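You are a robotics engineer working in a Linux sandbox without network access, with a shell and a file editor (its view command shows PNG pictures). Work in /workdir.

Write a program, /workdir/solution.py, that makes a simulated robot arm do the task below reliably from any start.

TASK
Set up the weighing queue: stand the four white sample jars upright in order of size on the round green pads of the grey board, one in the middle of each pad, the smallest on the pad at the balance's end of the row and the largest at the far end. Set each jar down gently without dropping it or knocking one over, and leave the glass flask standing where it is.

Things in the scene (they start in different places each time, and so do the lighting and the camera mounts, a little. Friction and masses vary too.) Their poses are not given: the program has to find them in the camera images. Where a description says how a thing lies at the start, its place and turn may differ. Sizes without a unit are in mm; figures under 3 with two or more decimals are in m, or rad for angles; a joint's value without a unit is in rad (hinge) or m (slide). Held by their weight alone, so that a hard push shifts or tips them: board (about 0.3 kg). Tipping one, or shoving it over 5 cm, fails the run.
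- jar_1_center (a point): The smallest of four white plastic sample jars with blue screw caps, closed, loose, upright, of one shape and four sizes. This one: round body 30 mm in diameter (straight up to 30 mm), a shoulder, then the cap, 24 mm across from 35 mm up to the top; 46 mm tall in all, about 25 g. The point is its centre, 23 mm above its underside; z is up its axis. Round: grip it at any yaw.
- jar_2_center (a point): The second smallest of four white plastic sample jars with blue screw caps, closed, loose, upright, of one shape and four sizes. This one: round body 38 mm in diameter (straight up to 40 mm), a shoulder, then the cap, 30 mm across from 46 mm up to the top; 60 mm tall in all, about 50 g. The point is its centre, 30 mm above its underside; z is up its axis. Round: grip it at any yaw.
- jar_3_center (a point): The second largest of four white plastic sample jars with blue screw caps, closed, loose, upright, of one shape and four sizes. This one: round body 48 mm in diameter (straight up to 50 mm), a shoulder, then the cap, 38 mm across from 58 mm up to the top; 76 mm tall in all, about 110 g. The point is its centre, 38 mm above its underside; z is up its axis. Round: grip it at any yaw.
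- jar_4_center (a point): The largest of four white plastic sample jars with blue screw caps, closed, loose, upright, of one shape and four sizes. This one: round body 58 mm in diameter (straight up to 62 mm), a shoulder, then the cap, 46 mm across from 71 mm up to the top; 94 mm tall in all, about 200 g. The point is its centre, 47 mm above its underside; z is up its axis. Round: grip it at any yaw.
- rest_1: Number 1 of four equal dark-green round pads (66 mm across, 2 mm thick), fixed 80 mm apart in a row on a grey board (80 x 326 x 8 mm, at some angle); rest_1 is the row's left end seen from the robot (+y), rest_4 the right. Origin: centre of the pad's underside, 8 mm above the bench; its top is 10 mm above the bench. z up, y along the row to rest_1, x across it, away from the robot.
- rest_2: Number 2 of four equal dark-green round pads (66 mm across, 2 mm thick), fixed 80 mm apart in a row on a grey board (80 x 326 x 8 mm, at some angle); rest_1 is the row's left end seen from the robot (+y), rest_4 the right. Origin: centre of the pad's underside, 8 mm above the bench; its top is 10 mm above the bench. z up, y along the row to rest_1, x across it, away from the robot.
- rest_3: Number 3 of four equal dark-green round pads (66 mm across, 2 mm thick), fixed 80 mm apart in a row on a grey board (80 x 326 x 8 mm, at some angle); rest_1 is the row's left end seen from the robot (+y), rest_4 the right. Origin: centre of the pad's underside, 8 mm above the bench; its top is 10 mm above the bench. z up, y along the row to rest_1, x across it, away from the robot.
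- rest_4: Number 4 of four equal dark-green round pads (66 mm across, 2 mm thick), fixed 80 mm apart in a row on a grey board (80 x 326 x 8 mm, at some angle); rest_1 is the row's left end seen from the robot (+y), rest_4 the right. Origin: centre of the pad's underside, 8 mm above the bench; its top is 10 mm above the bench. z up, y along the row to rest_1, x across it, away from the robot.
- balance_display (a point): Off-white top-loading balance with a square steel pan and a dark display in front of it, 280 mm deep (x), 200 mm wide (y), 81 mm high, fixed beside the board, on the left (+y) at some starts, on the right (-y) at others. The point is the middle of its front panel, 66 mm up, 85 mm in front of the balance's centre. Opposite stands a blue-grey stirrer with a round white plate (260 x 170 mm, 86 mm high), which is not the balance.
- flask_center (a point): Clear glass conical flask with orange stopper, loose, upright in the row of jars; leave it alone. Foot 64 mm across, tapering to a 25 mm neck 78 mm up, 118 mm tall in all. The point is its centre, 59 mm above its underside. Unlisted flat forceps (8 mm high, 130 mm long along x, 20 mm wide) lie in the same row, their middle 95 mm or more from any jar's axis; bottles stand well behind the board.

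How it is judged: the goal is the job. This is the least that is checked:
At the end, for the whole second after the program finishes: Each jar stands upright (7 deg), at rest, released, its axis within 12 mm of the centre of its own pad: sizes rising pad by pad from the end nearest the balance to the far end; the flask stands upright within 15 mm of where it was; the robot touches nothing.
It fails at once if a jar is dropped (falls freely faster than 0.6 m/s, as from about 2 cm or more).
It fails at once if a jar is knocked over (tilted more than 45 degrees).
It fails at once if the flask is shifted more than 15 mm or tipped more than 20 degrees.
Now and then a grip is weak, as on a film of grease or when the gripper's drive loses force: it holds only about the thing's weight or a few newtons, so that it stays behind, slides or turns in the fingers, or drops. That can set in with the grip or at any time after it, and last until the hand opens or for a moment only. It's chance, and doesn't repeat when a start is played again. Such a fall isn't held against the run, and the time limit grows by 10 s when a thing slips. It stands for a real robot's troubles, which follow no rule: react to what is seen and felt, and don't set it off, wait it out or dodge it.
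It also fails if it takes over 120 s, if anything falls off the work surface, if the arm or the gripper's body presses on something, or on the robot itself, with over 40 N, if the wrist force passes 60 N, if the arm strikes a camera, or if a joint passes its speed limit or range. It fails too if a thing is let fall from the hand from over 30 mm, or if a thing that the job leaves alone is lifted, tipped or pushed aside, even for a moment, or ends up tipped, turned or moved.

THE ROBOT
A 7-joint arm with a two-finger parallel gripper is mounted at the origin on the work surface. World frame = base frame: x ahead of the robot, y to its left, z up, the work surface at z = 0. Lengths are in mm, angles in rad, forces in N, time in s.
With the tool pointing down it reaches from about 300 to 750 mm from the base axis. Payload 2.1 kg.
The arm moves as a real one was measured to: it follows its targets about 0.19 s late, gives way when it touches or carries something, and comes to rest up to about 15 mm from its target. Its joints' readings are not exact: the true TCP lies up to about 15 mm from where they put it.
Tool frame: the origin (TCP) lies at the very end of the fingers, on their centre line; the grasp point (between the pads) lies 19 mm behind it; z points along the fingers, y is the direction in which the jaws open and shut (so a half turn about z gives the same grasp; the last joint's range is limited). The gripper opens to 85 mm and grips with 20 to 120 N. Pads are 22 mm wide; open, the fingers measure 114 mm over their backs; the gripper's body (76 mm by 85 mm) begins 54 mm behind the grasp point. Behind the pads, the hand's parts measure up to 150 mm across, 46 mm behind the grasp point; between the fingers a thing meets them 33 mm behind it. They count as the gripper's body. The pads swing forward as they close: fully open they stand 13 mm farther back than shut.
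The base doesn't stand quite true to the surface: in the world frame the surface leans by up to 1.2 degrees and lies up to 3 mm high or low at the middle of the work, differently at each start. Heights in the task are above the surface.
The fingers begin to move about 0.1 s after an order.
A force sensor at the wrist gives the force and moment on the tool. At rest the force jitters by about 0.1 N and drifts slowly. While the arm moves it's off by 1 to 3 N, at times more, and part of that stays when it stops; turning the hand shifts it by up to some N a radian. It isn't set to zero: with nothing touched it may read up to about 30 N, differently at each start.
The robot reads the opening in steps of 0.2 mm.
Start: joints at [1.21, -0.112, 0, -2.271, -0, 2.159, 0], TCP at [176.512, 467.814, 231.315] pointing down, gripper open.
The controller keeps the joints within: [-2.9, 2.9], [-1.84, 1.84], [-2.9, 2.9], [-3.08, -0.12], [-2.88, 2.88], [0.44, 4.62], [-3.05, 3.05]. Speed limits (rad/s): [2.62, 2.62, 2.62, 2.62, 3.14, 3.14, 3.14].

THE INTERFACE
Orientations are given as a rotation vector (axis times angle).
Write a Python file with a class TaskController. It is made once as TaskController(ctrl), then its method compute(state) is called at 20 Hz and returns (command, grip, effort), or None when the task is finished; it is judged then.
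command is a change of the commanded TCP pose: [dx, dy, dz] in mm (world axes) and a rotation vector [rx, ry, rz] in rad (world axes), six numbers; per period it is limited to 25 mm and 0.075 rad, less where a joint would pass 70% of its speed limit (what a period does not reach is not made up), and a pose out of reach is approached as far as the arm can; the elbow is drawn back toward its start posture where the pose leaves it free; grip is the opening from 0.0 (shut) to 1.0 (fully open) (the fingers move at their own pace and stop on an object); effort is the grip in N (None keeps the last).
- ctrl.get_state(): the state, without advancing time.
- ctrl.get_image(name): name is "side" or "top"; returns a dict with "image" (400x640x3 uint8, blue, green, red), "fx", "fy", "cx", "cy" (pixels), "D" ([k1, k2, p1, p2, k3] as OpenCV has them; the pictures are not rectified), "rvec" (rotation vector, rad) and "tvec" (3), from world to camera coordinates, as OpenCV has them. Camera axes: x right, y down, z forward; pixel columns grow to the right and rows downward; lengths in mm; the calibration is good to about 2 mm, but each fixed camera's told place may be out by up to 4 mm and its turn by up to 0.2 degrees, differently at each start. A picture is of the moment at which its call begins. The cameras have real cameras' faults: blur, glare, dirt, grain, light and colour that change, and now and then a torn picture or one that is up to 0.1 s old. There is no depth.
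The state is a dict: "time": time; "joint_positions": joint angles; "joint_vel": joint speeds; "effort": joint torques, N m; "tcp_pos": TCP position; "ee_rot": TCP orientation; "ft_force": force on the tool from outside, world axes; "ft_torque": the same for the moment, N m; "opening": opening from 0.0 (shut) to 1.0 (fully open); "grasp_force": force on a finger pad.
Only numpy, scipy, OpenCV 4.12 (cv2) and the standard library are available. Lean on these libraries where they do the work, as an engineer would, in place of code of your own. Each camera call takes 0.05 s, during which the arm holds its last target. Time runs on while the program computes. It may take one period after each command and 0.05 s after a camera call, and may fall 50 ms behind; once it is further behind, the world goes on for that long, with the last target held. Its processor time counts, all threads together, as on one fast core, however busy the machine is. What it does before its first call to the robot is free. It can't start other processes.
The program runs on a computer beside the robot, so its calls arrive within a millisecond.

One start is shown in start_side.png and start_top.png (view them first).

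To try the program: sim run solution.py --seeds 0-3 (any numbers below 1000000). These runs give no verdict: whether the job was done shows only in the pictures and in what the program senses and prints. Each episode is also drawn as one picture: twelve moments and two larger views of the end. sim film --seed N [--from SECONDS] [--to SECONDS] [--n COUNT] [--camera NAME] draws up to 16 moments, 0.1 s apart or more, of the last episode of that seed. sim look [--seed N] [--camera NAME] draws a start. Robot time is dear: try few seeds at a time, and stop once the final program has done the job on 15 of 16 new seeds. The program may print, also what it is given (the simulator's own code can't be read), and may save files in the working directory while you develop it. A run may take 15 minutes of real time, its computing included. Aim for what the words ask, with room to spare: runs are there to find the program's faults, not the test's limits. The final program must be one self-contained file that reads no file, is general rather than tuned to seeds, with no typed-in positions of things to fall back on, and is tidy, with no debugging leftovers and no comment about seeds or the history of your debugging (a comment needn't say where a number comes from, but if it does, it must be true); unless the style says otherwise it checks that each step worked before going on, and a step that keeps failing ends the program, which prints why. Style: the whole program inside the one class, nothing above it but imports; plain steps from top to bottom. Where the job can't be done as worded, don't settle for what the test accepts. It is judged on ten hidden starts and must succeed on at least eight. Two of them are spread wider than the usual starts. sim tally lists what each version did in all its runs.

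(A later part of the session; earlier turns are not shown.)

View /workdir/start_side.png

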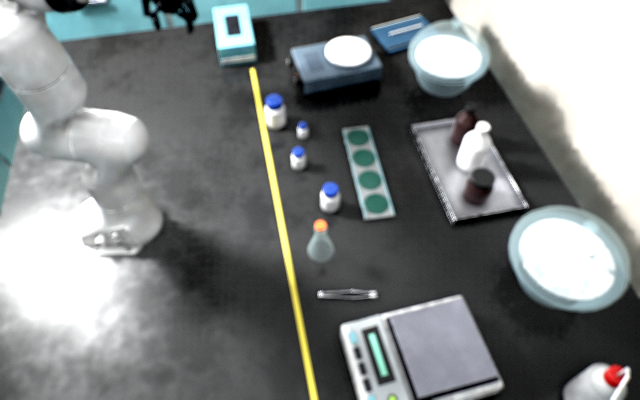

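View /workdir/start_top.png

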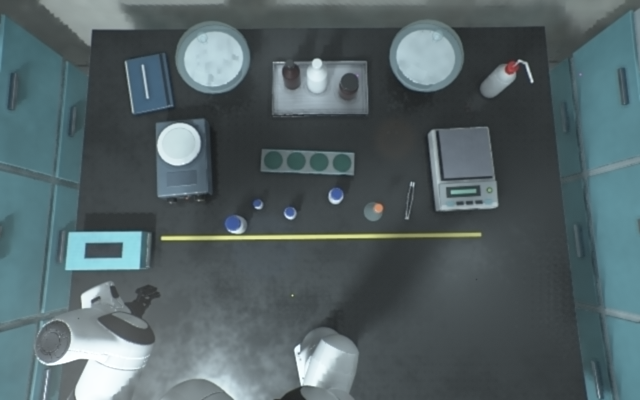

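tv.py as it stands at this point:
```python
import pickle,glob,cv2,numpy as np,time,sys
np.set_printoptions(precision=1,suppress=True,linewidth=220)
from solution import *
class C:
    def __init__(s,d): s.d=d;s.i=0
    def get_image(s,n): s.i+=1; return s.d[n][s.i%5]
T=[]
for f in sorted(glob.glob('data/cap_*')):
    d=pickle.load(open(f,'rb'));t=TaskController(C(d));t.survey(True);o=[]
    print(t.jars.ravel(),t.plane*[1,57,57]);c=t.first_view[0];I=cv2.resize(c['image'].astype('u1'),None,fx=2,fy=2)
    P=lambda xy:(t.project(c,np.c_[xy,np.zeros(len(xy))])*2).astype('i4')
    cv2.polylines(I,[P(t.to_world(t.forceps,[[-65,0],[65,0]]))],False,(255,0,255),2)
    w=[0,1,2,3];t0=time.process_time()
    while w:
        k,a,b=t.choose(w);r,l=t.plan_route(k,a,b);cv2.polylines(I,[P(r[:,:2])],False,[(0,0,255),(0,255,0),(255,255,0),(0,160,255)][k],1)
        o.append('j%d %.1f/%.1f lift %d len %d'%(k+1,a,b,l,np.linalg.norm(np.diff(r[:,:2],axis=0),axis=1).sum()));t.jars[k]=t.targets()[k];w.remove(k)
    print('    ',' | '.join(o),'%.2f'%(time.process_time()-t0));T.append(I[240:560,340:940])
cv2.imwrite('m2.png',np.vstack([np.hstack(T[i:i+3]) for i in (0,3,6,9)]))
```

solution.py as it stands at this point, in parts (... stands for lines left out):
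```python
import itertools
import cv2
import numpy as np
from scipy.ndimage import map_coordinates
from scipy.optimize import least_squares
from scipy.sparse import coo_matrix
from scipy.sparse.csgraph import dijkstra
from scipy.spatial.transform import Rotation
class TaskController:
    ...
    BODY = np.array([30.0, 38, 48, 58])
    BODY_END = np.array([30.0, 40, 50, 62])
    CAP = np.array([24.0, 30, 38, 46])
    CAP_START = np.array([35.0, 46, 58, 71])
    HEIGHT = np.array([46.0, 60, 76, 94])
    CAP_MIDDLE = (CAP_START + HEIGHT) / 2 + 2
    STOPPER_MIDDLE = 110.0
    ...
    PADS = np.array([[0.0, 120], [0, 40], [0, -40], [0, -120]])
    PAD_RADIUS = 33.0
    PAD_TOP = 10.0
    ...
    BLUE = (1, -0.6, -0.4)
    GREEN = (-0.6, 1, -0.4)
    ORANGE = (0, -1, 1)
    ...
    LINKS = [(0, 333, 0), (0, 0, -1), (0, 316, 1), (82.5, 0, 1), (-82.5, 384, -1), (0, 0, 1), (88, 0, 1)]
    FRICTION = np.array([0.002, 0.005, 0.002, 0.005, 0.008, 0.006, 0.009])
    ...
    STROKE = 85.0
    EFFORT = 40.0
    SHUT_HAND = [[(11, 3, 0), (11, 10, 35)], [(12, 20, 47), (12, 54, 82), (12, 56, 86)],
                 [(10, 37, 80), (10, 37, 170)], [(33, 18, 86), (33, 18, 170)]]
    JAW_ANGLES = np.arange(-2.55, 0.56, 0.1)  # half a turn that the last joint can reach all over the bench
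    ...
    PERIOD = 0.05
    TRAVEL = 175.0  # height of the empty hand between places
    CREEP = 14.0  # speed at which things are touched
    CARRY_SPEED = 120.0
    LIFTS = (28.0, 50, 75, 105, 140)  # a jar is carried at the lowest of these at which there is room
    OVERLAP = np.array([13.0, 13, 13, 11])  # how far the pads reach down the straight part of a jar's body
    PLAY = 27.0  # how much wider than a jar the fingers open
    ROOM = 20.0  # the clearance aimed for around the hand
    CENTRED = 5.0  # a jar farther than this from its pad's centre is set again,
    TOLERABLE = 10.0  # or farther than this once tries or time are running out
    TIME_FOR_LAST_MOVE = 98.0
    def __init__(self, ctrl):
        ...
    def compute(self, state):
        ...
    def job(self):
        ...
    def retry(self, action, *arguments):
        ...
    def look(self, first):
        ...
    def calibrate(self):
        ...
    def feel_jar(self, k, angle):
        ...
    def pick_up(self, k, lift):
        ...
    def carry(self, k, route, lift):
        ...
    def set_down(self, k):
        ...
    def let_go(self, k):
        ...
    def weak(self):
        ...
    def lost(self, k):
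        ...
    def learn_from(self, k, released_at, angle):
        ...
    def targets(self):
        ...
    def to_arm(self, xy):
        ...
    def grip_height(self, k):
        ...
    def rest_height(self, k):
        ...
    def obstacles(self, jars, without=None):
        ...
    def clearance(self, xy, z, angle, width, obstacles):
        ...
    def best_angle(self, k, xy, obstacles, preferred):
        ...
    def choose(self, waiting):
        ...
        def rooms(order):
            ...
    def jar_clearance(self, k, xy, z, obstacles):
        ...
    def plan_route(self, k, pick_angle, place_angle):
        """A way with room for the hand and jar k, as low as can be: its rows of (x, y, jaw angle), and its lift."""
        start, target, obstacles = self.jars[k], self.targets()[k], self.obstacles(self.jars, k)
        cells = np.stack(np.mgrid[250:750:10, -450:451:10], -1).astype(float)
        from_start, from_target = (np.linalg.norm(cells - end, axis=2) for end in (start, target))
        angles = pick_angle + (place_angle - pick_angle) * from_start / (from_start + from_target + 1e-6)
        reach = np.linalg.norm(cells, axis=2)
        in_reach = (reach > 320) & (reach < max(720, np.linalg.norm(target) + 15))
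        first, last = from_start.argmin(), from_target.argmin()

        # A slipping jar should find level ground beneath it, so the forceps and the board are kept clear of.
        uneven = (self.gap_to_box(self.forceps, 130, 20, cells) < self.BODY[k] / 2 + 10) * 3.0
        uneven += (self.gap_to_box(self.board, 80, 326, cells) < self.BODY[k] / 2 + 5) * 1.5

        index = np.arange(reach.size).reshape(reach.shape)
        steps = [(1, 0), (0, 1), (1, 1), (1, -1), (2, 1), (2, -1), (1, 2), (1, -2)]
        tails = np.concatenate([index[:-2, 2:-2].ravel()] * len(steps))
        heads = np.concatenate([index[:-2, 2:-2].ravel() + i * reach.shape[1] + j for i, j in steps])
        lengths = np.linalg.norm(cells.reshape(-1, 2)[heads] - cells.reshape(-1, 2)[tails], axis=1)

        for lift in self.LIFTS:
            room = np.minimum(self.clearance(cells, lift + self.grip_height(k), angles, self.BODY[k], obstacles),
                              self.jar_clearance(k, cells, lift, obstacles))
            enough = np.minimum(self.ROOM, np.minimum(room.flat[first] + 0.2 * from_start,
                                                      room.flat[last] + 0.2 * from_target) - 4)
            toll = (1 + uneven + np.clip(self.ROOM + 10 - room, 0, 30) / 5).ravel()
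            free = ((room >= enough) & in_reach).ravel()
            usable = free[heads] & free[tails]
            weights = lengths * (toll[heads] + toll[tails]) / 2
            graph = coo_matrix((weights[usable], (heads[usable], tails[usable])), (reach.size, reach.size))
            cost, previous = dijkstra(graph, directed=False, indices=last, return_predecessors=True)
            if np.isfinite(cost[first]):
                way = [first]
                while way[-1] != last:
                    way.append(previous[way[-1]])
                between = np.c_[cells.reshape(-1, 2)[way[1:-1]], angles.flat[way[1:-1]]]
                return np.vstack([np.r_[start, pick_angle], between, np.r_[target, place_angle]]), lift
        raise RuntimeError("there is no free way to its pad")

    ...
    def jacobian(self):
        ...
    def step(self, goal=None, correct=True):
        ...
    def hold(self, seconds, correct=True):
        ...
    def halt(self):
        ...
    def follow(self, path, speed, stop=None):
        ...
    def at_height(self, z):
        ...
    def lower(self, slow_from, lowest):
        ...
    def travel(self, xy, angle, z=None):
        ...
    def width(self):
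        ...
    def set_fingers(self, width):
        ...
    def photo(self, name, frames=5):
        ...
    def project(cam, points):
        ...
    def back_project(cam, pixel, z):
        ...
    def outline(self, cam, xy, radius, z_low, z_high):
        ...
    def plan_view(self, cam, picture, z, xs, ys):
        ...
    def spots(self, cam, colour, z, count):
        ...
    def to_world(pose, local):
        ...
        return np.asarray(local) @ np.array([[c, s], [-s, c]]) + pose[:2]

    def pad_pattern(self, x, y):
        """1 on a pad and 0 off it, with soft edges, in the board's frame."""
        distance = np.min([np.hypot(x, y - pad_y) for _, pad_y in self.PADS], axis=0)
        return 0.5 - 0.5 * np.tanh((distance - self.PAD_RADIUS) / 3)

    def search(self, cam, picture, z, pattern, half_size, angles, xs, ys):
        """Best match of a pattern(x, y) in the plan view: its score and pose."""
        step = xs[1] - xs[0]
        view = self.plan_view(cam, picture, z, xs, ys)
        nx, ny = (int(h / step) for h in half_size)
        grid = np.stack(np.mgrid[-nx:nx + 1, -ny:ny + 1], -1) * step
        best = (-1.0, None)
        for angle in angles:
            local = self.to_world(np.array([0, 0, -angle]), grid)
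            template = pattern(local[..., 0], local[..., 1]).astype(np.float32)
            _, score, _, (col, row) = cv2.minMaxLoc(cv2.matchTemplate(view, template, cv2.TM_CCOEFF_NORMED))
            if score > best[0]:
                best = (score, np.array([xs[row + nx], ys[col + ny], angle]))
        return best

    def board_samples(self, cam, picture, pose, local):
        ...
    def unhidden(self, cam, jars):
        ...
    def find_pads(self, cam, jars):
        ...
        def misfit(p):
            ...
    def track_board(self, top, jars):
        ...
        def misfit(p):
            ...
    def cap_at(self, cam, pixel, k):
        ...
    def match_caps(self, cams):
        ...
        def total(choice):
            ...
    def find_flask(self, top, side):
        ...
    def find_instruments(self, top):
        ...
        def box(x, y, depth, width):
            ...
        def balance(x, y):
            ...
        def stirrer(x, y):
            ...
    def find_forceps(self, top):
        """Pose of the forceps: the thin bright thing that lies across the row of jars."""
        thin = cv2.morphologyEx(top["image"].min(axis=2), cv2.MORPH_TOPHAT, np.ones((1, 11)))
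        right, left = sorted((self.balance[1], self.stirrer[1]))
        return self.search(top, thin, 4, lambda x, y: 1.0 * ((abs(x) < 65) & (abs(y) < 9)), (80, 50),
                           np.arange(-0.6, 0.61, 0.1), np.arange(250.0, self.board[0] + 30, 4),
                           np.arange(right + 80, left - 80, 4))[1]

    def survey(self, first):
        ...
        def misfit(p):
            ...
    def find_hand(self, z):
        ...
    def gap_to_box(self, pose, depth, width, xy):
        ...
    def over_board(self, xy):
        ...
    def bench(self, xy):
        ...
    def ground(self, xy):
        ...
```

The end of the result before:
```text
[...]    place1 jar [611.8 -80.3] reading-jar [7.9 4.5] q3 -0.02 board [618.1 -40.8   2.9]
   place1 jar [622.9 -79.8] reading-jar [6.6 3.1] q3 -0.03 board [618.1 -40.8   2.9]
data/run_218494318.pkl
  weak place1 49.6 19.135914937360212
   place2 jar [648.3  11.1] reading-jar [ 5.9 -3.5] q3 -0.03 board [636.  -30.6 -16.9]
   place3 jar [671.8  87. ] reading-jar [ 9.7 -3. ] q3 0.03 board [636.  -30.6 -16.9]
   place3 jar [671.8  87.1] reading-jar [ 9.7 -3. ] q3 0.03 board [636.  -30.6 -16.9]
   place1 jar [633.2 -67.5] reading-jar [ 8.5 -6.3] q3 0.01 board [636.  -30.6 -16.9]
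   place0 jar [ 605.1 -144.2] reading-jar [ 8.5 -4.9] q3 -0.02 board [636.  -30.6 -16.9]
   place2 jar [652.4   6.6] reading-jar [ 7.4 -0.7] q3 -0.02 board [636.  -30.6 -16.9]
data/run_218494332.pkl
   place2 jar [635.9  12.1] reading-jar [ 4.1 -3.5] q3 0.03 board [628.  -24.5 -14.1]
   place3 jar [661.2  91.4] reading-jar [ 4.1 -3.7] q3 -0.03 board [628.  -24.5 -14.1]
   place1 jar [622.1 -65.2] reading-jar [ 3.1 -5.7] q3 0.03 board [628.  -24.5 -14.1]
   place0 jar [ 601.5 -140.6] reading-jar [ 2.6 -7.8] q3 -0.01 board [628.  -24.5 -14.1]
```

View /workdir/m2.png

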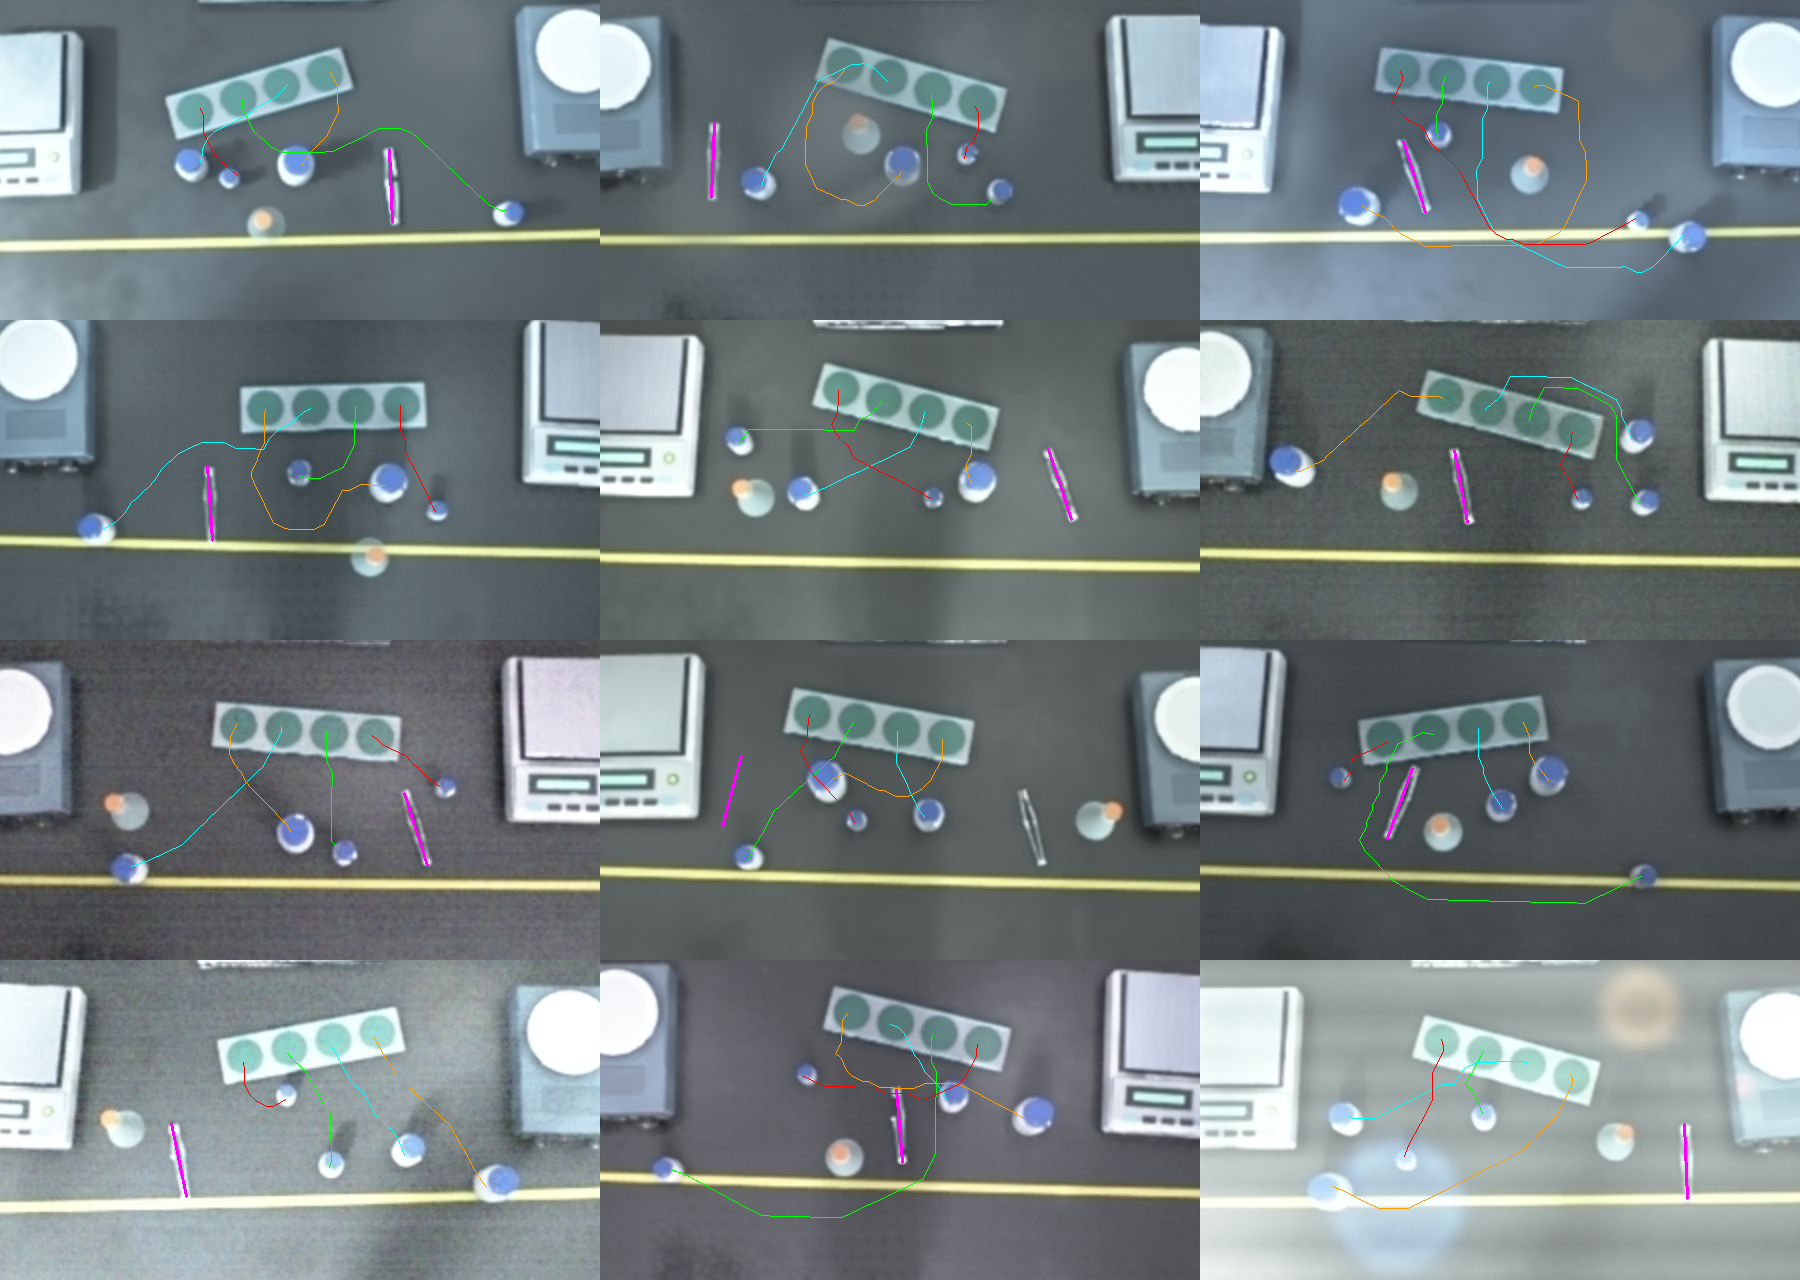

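```bash
cd /workdir; cat > ed.py <<'E'
s=open('solution.py').read()
def between(a,b,new):
    global s
    i=s.index(a);j=s.index(b,i);s=s[:i]+new+s[j:]
def rep(a,b):
    global s
    assert s.count(a)==1,(s.count(a),a)
    s=s.replace(a,b)
def save(): open('solution.py','w').write(s)
E
python3 - <<'E'
exec(open('ed.py').read())
rep('def search(self, cam, picture, z, pattern, half_size, angles, xs, ys):','def search(self, cam, picture, z, pattern, half_size, angles, xs, ys, method=cv2.TM_CCOEFF_NORMED):')
rep('cv2.matchTemplate(view, template, cv2.TM_CCOEFF_NORMED)','cv2.matchTemplate(view, template, method)')
rep('np.arange(right + 80, left - 80, 4))[1]','np.arange(right + 80, left - 80, 4), cv2.TM_CCOEFF)[1]')
rep('''        in_reach = (reach > 320) & (reach < max(720, np.linalg.norm(target) + 15))
''','''        behind_board = (cells - self.board[:2]) @ [np.cos(self.board[2]), np.sin(self.board[2])] > 20
        allowed = (reach > 320) & (reach < 745) & (~behind_board | (from_start < 60))
''')
rep('((room >= enough) & in_reach)','((room >= enough) & allowed)')
rep('np.mgrid[250:750:10,','np.mgrid[250:790:10,')
save()
E
python3 tv.py | grep -c "lift 28"; python3 - <<'E'
exec(open('/workdir/tv.py').read().split('T=[]')[0])
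for f in sorted(glob.glob('/workdir/data/cap_*')):
    t=TaskController(C(pickle.load(open(f,'rb'))));t.survey(True);print(t.forceps,end='')
E
python3 mkdev.py; sim run dev.py --seeds 4,8,9,11
```

```text
12
[ 458. -159.   -0.][510. 311.  -0.][470.  139.    0.3][442. 171.  -0.][ 506.  -276.     0.3][498.   56.    0.2][ 462.  -216.     0.3][ 462.  -212.     0.3][494.  153.   -0.3][450.  207.    0.2][474.  -17.    0.1][ 430. -315.   -0.]seed 4: ran (113.83 s, 0.38 s of it while the program computed)
  peaks (forces smoothed over 0.04 s; joint_speed as a share of its limit): {'wrist_N': 8.14, 'joint_speed': 0.41}
  printed:
    id 219289684
    jars [ 478.8  -46.8  575.4  292.9  483.4  176.   506.1 -119.7] flask [480.5 265. ] board [644.9   3.  -14.2] plane [ 1.4 -0.6  0.2] bal y 455.0
    offset [11.2  3.9  6.4] t=5.4
     jar 3 ang -0.2 -0.2 w 45.9 dz -1.8 lift 28 fmin 41 corr [-1.3 -3.3] hold [ 0.9  0.6 33.9] placeerr [0.5 0.6 0.7]
       t=21.4 miss - - [1.8 5.8] - board [644.9   3.  -14.2]
     jar 4 ang -0.2 -0.2 w 55.8 dz 0.4 lift 28 fmin 43 corr [-5.4 -2.5] hold [ 1.2  0.6 47. ] placeerr [ 1.  -0.1  1.1]
       t=36.1 miss - - [1.9 6.1] [3.6 2.3] board [644.9   3.  -14.2]
     jar 2 ang -0.3 -0.2 w 36.0 dz -1.8 lift 28 fmin 40 corr [ 3.6 -7.4] hold [ 1.2  1.3 26.4] placeerr [ 0.7  1.  -0.9]
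       t=52.0 miss - [0.6 8.1] [2.  5.6] [3.5 2.4] board [644.9   3.  -14.2]
     jar 1 ang -0.2 -0.2 w 27.9 dz -0.4 lift 28 fmin 39 corr [-2.1 -1.4] hold [ 5.8  1.  17.1] placeerr [-0.4 -0.2 -0.7]
       t=69.1 miss [-2.1  5.5] [1. 8.] [2.2 5.4] [3.4 2.3] board [644.9   3.  -14.2]
     jar 3 ang -0.2 -0.2 w 45.9 dz 0.5 lift 28 fmin 41 corr [-4.1 -4.9] hold [ 0.7 -0.1 34.5] placeerr [-0.   0.7  0.1]
       t=83.6 miss [-2.   5.3] [1.  7.8] [2.6 4. ] [3.4 2.3] board [644.9   3.  -14.2]
     jar 2 ang -0.2 -0.2 w 36.0 dz 0.0 lift 28 fmin 40 corr [-2.6 -5.3] hold [ 0.3  0.3 26. ] placeerr [ 0.3  0.5 -0.8]
       t=97.8 miss [-1.8  5.7] [0.4 4.6] [2.7 3.7] [3.5 2.4] board [644.9   3.  -14.2]
     jar 1 ang -0.2 -0.2 w 27.6 dz -0.4 lift 28 fmin 39 corr [-0.8 -4.4] hold [ 1.1  0.4 16.7] placeerr [ 0.5  0.5 -1.1]
       t=111.9 miss [0.9 4.3] [0.3 4.5] [2.6 3.7] [3.5 2.3] board [644.9   3.  -14.2]
    Done. Distances from the pads' centres, smallest jar first (mm): [4.4 4.5 4.5 4.1]
seed 8: ran (100.98 s, 0.38 s of it while the program computed)
  peaks (forces smoothed over 0.04 s; joint_speed as a share of its limit): {'wrist_N': 7.45, 'joint_speed': 0.5}
  printed:
    id 219289725
    jars [ 531.   251.7  377.7 -268.3  489.8  -23.8  541.8 -103.2] flask [449.9  79.1] board [624.   60.6   9.7] plane [ 0.7 -0.2 -0.2] bal y 455.0
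    offset [14.1 10.1  4. ] t=5.4
     jar 3 ang 0.2 0.2 w 45.9 dz -0.7 lift 28 fmin 42 corr [-6.4 -3.1] hold [ 1.1  0.6 34. ] placeerr [ 0.7  0.4 -0.8]
       t=20.7 miss - - [7.2 5.3] - board [624.   60.6   9.7]
     jar 4 ang 0.2 0.2 w 55.8 dz -0.6 lift 28 fmin 43 corr [-4.1 -1.1] hold [ 0.8  0.8 46.8] placeerr [ 0.6 -0.1 -0.1]
       t=35.8 miss - - [7.1 5.3] [6.  2.2] board [624.   60.6   9.7]
     jar 2 ang 0.2 0.2 w 35.8 dz -0.9 lift 28 fmin 40 corr [-4.3  4.7] hold [ 4.6 -1.7 26.2] placeerr [-0.6 -0.7 -0.1]
       t=56.7 miss - [-2.8  0.4] [7.3 5.4] [6.1 2.2] board [624.   60.6   9.7]
     jar 1 ang 0.2 0.2 w 28.1 dz 0.3 lift 28 fmin 39 corr [  1.4 -14.3] hold [ 1.9  1.6 16.3] placeerr [ 0.6  1.  -0.4]
       t=70.2 miss [-1.3  3.4] [-2.7  0.5] [7.2 5.3] [5.9 2.1] board [624.   60.6   9.7]
     jar 4 ang 0.2 0.2 w 55.8 dz -0.1 lift 28 fmin 43 corr [ 0.8 -4. ] hold [ 0.   0.1 46. ] placeerr [-0.8  0.5 -0.1]
       t=84.6 miss [-1.2  3.6] [-3.   0.5] [7.1 5.3] [3.8 3.9] board [624.   60.6   9.7]
     jar 4 ang 0.2 0.2 w 55.8 dz -0.1 lift 28 fmin 43 corr [ 2.7 -3.9] hold [-0.1  0.2 45.7] placeerr [-0.8  0.8 -0.1]
       t=99.1 miss [-1.3  3.5] [-2.7  0.5] [7.2 5.2] [1.6 3.5] board [624.   60.6   9.7]
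    Done. Distances from the pads' centres, smallest jar first (mm): [3.7 2.8 8.9 3.9]
seed 9: ran (101.42 s, 0.28 s of it while the program computed)
  peaks (forces smoothed over 0.04 s; joint_speed as a share of its limit): {'wrist_N': 7.83, 'joint_speed': 0.58}
  printed:
    id 219289809
    jars [ 552.2   18.6  429.2  -56.2  447.7 -188.3  386.9 -329.4] flask [510.8 304.5] board [641.2 -26.6   9.9] plane [ 1.9 -1.6 -0.1] bal y 475.0
    offset [ 8.5 -4.7  5.6] t=5.4
     jar 3 ang 0.2 0.2 w 46.2 dz -3.5 lift 28 fmin 41 corr [1.8 6. ] hold [ 1.2 -0.3 33.8] placeerr [ 0.3 -1.1  0.2]
       t=21.2 miss - - [ 0.9 -0.6] - board [641.2 -26.6   9.9]
     jar 4 ang 0.3 0.2 w 55.3 dz -3.5 lift 28 fmin 43 corr [-1.3  8.6] hold [ 1.3  0.5 47. ] placeerr [-0.  -1.   1.2]
       t=39.0 miss - - [ 0.9 -0.5] [ 1.3 -5.1] board [641.2 -26.6   9.9]
     jar 2 ang 0.6 0.6 w 36.0 dz -5.0 lift 28 fmin 40 corr [0.8 5.2] hold [ 4.9 -0.8 26.3] placeerr [ 0.  -0.1 -1.2]
       t=55.4 miss - [0.7 1.6] [ 1.  -0.6] [ 1.3 -5.1] board [641.2 -26.6   9.9]
     jar 1 ang -1.3 0.2 w 28.1 dz -2.8 lift 28 fmin 39 corr [ -8.6 -15.7] hold [ 3.3  0.7 16.7] placeerr [ 1.4  0.3 -2.2]
       t=70.6 miss [-0.4  5.8] [0.8 1.7] [ 1.1 -0.6] [ 0.7 -5.5] board [641.2 -26.6   9.9]
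     jar 4 ang 0.2 0.2 w 55.5 dz 1.1 lift 28 fmin 43 corr [ 1.5 -1.2] hold [-0.2  0.2 45.9] placeerr [-0.2 -0.1  1. ]
       t=85.4 miss [-0.6  5.6] [0.8 1.8] [ 0.8 -0.3] [0.7 1. ] board [641.2 -26.6   9.9]
     jar 1 ang 0.2 0.2 w 27.9 dz -1.7 lift 28 fmin 39 corr [2.3 0.2] hold [ 1.8 -0.1 16.7] placeerr [ 0.5  0.6 -2.4]
       t=99.5 miss [0.8 0.6] [0.8 1.6] [ 1.2 -0.3] [1.2 1.1] board [641.2 -26.6   9.9]
    Done. Distances from the pads' centres, smallest jar first (mm): [1.  1.8 1.3 1.7]
seed 11: ran (97.28 s, 0.43 s of it while the program computed)
  peaks (forces smoothed over 0.04 s; joint_speed as a share of its limit): {'wrist_N': 16.04, 'joint_speed': 0.41}
  printed:
    id 219289694
    jars [440.3 178.3 515.1  38.7 388.5 306.  510.1 274. ] flask [ 467.4 -191.9] board [618.9  -1.6 -16.2] plane [ 0.1  0.4 -0.5] bal y 455.0
    offset [ 4.8 -2.6  2.4] t=5.8
    Jar 3: the jar there feels like jar 4.
      letgo t=9.3 w=-0.0
       t=11.6 miss - - - - board [618.9  -1.6 -16.2]
     jar 3 ang -0.2 -0.2 w 45.9 dz 0.7 lift 28 fmin 42 corr [-0.8  0.3] hold [ 2.1  0.9 35.6] placeerr [ 0.2  1.1 -0.4]
       t=28.4 miss - - [1.  1.9] - board [618.9  -1.6 -16.2]
     jar 4 ang -0.2 -0.2 w 55.8 dz -0.0 lift 28 fmin 43 corr [-0.5 -0.9] hold [ 0.3  0.5 46.7] placeerr [-0.5  0.9  0.2]
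       t=46.1 miss - - [-0.3  3. ] [0.4 0.5] board [618.9  -1.6 -16.2]
     jar 2 ang -0.1 -0.2 w 35.8 dz -0.5 lift 28 fmin 40 corr [1.4 3.1] hold [ 4.5  0.3 27.2] placeerr [ 1.9  0.6 -0. ]
       t=60.9 miss - - - [-2.8  1.3] board [620.6  -1.5 -15.6]
    Jar 1: the jar there feels like jar 2.
      letgo t=64.3 w=-0.0
       t=67.3 miss - - - - board [620.6  -1.5 -15.6]
    Jar 2: the jar there feels like jar 3.
      letgo t=70.7 w=-0.0
       t=73.8 miss - [-0.9 -0. ] - - board [620.6  -1.5 -15.6]
    Jar 3: the jar there feels like jar 4.
      letgo t=77.1 w=-0.0
       t=80.1 miss - [ 0.5 -0.2] [1.2 2.3] [-3.  1.] board [620.6  -1.5 -15.6]
     jar 1 ang -0.2 -0.2 w 27.9 dz -0.4 lift 28 fmin 39 corr [-0.1  3.1] hold [ 3.2  1.1 17.2] placeerr [-0.   0.8  0.6]
       t=95.4 miss [-1.3  4.3] [ 0.8 -0.8] [-0.5  2.6] [-2.5  1.9] board [620.6  -1.5 -15.6]
    Done. Distances from the pads' centres, smallest jar first (mm): [4.4 1.1 2.7 3.2]
seed 4 drawn, picture: /workdir/pics/film_29_4.png
seed 8 drawn, picture: /workdir/pics/film_29_8.png
seed 9 drawn, picture: /workdir/pics/film_29_9.png
seed 11 drawn, picture: /workdir/pics/film_29_11.png
4 run
```

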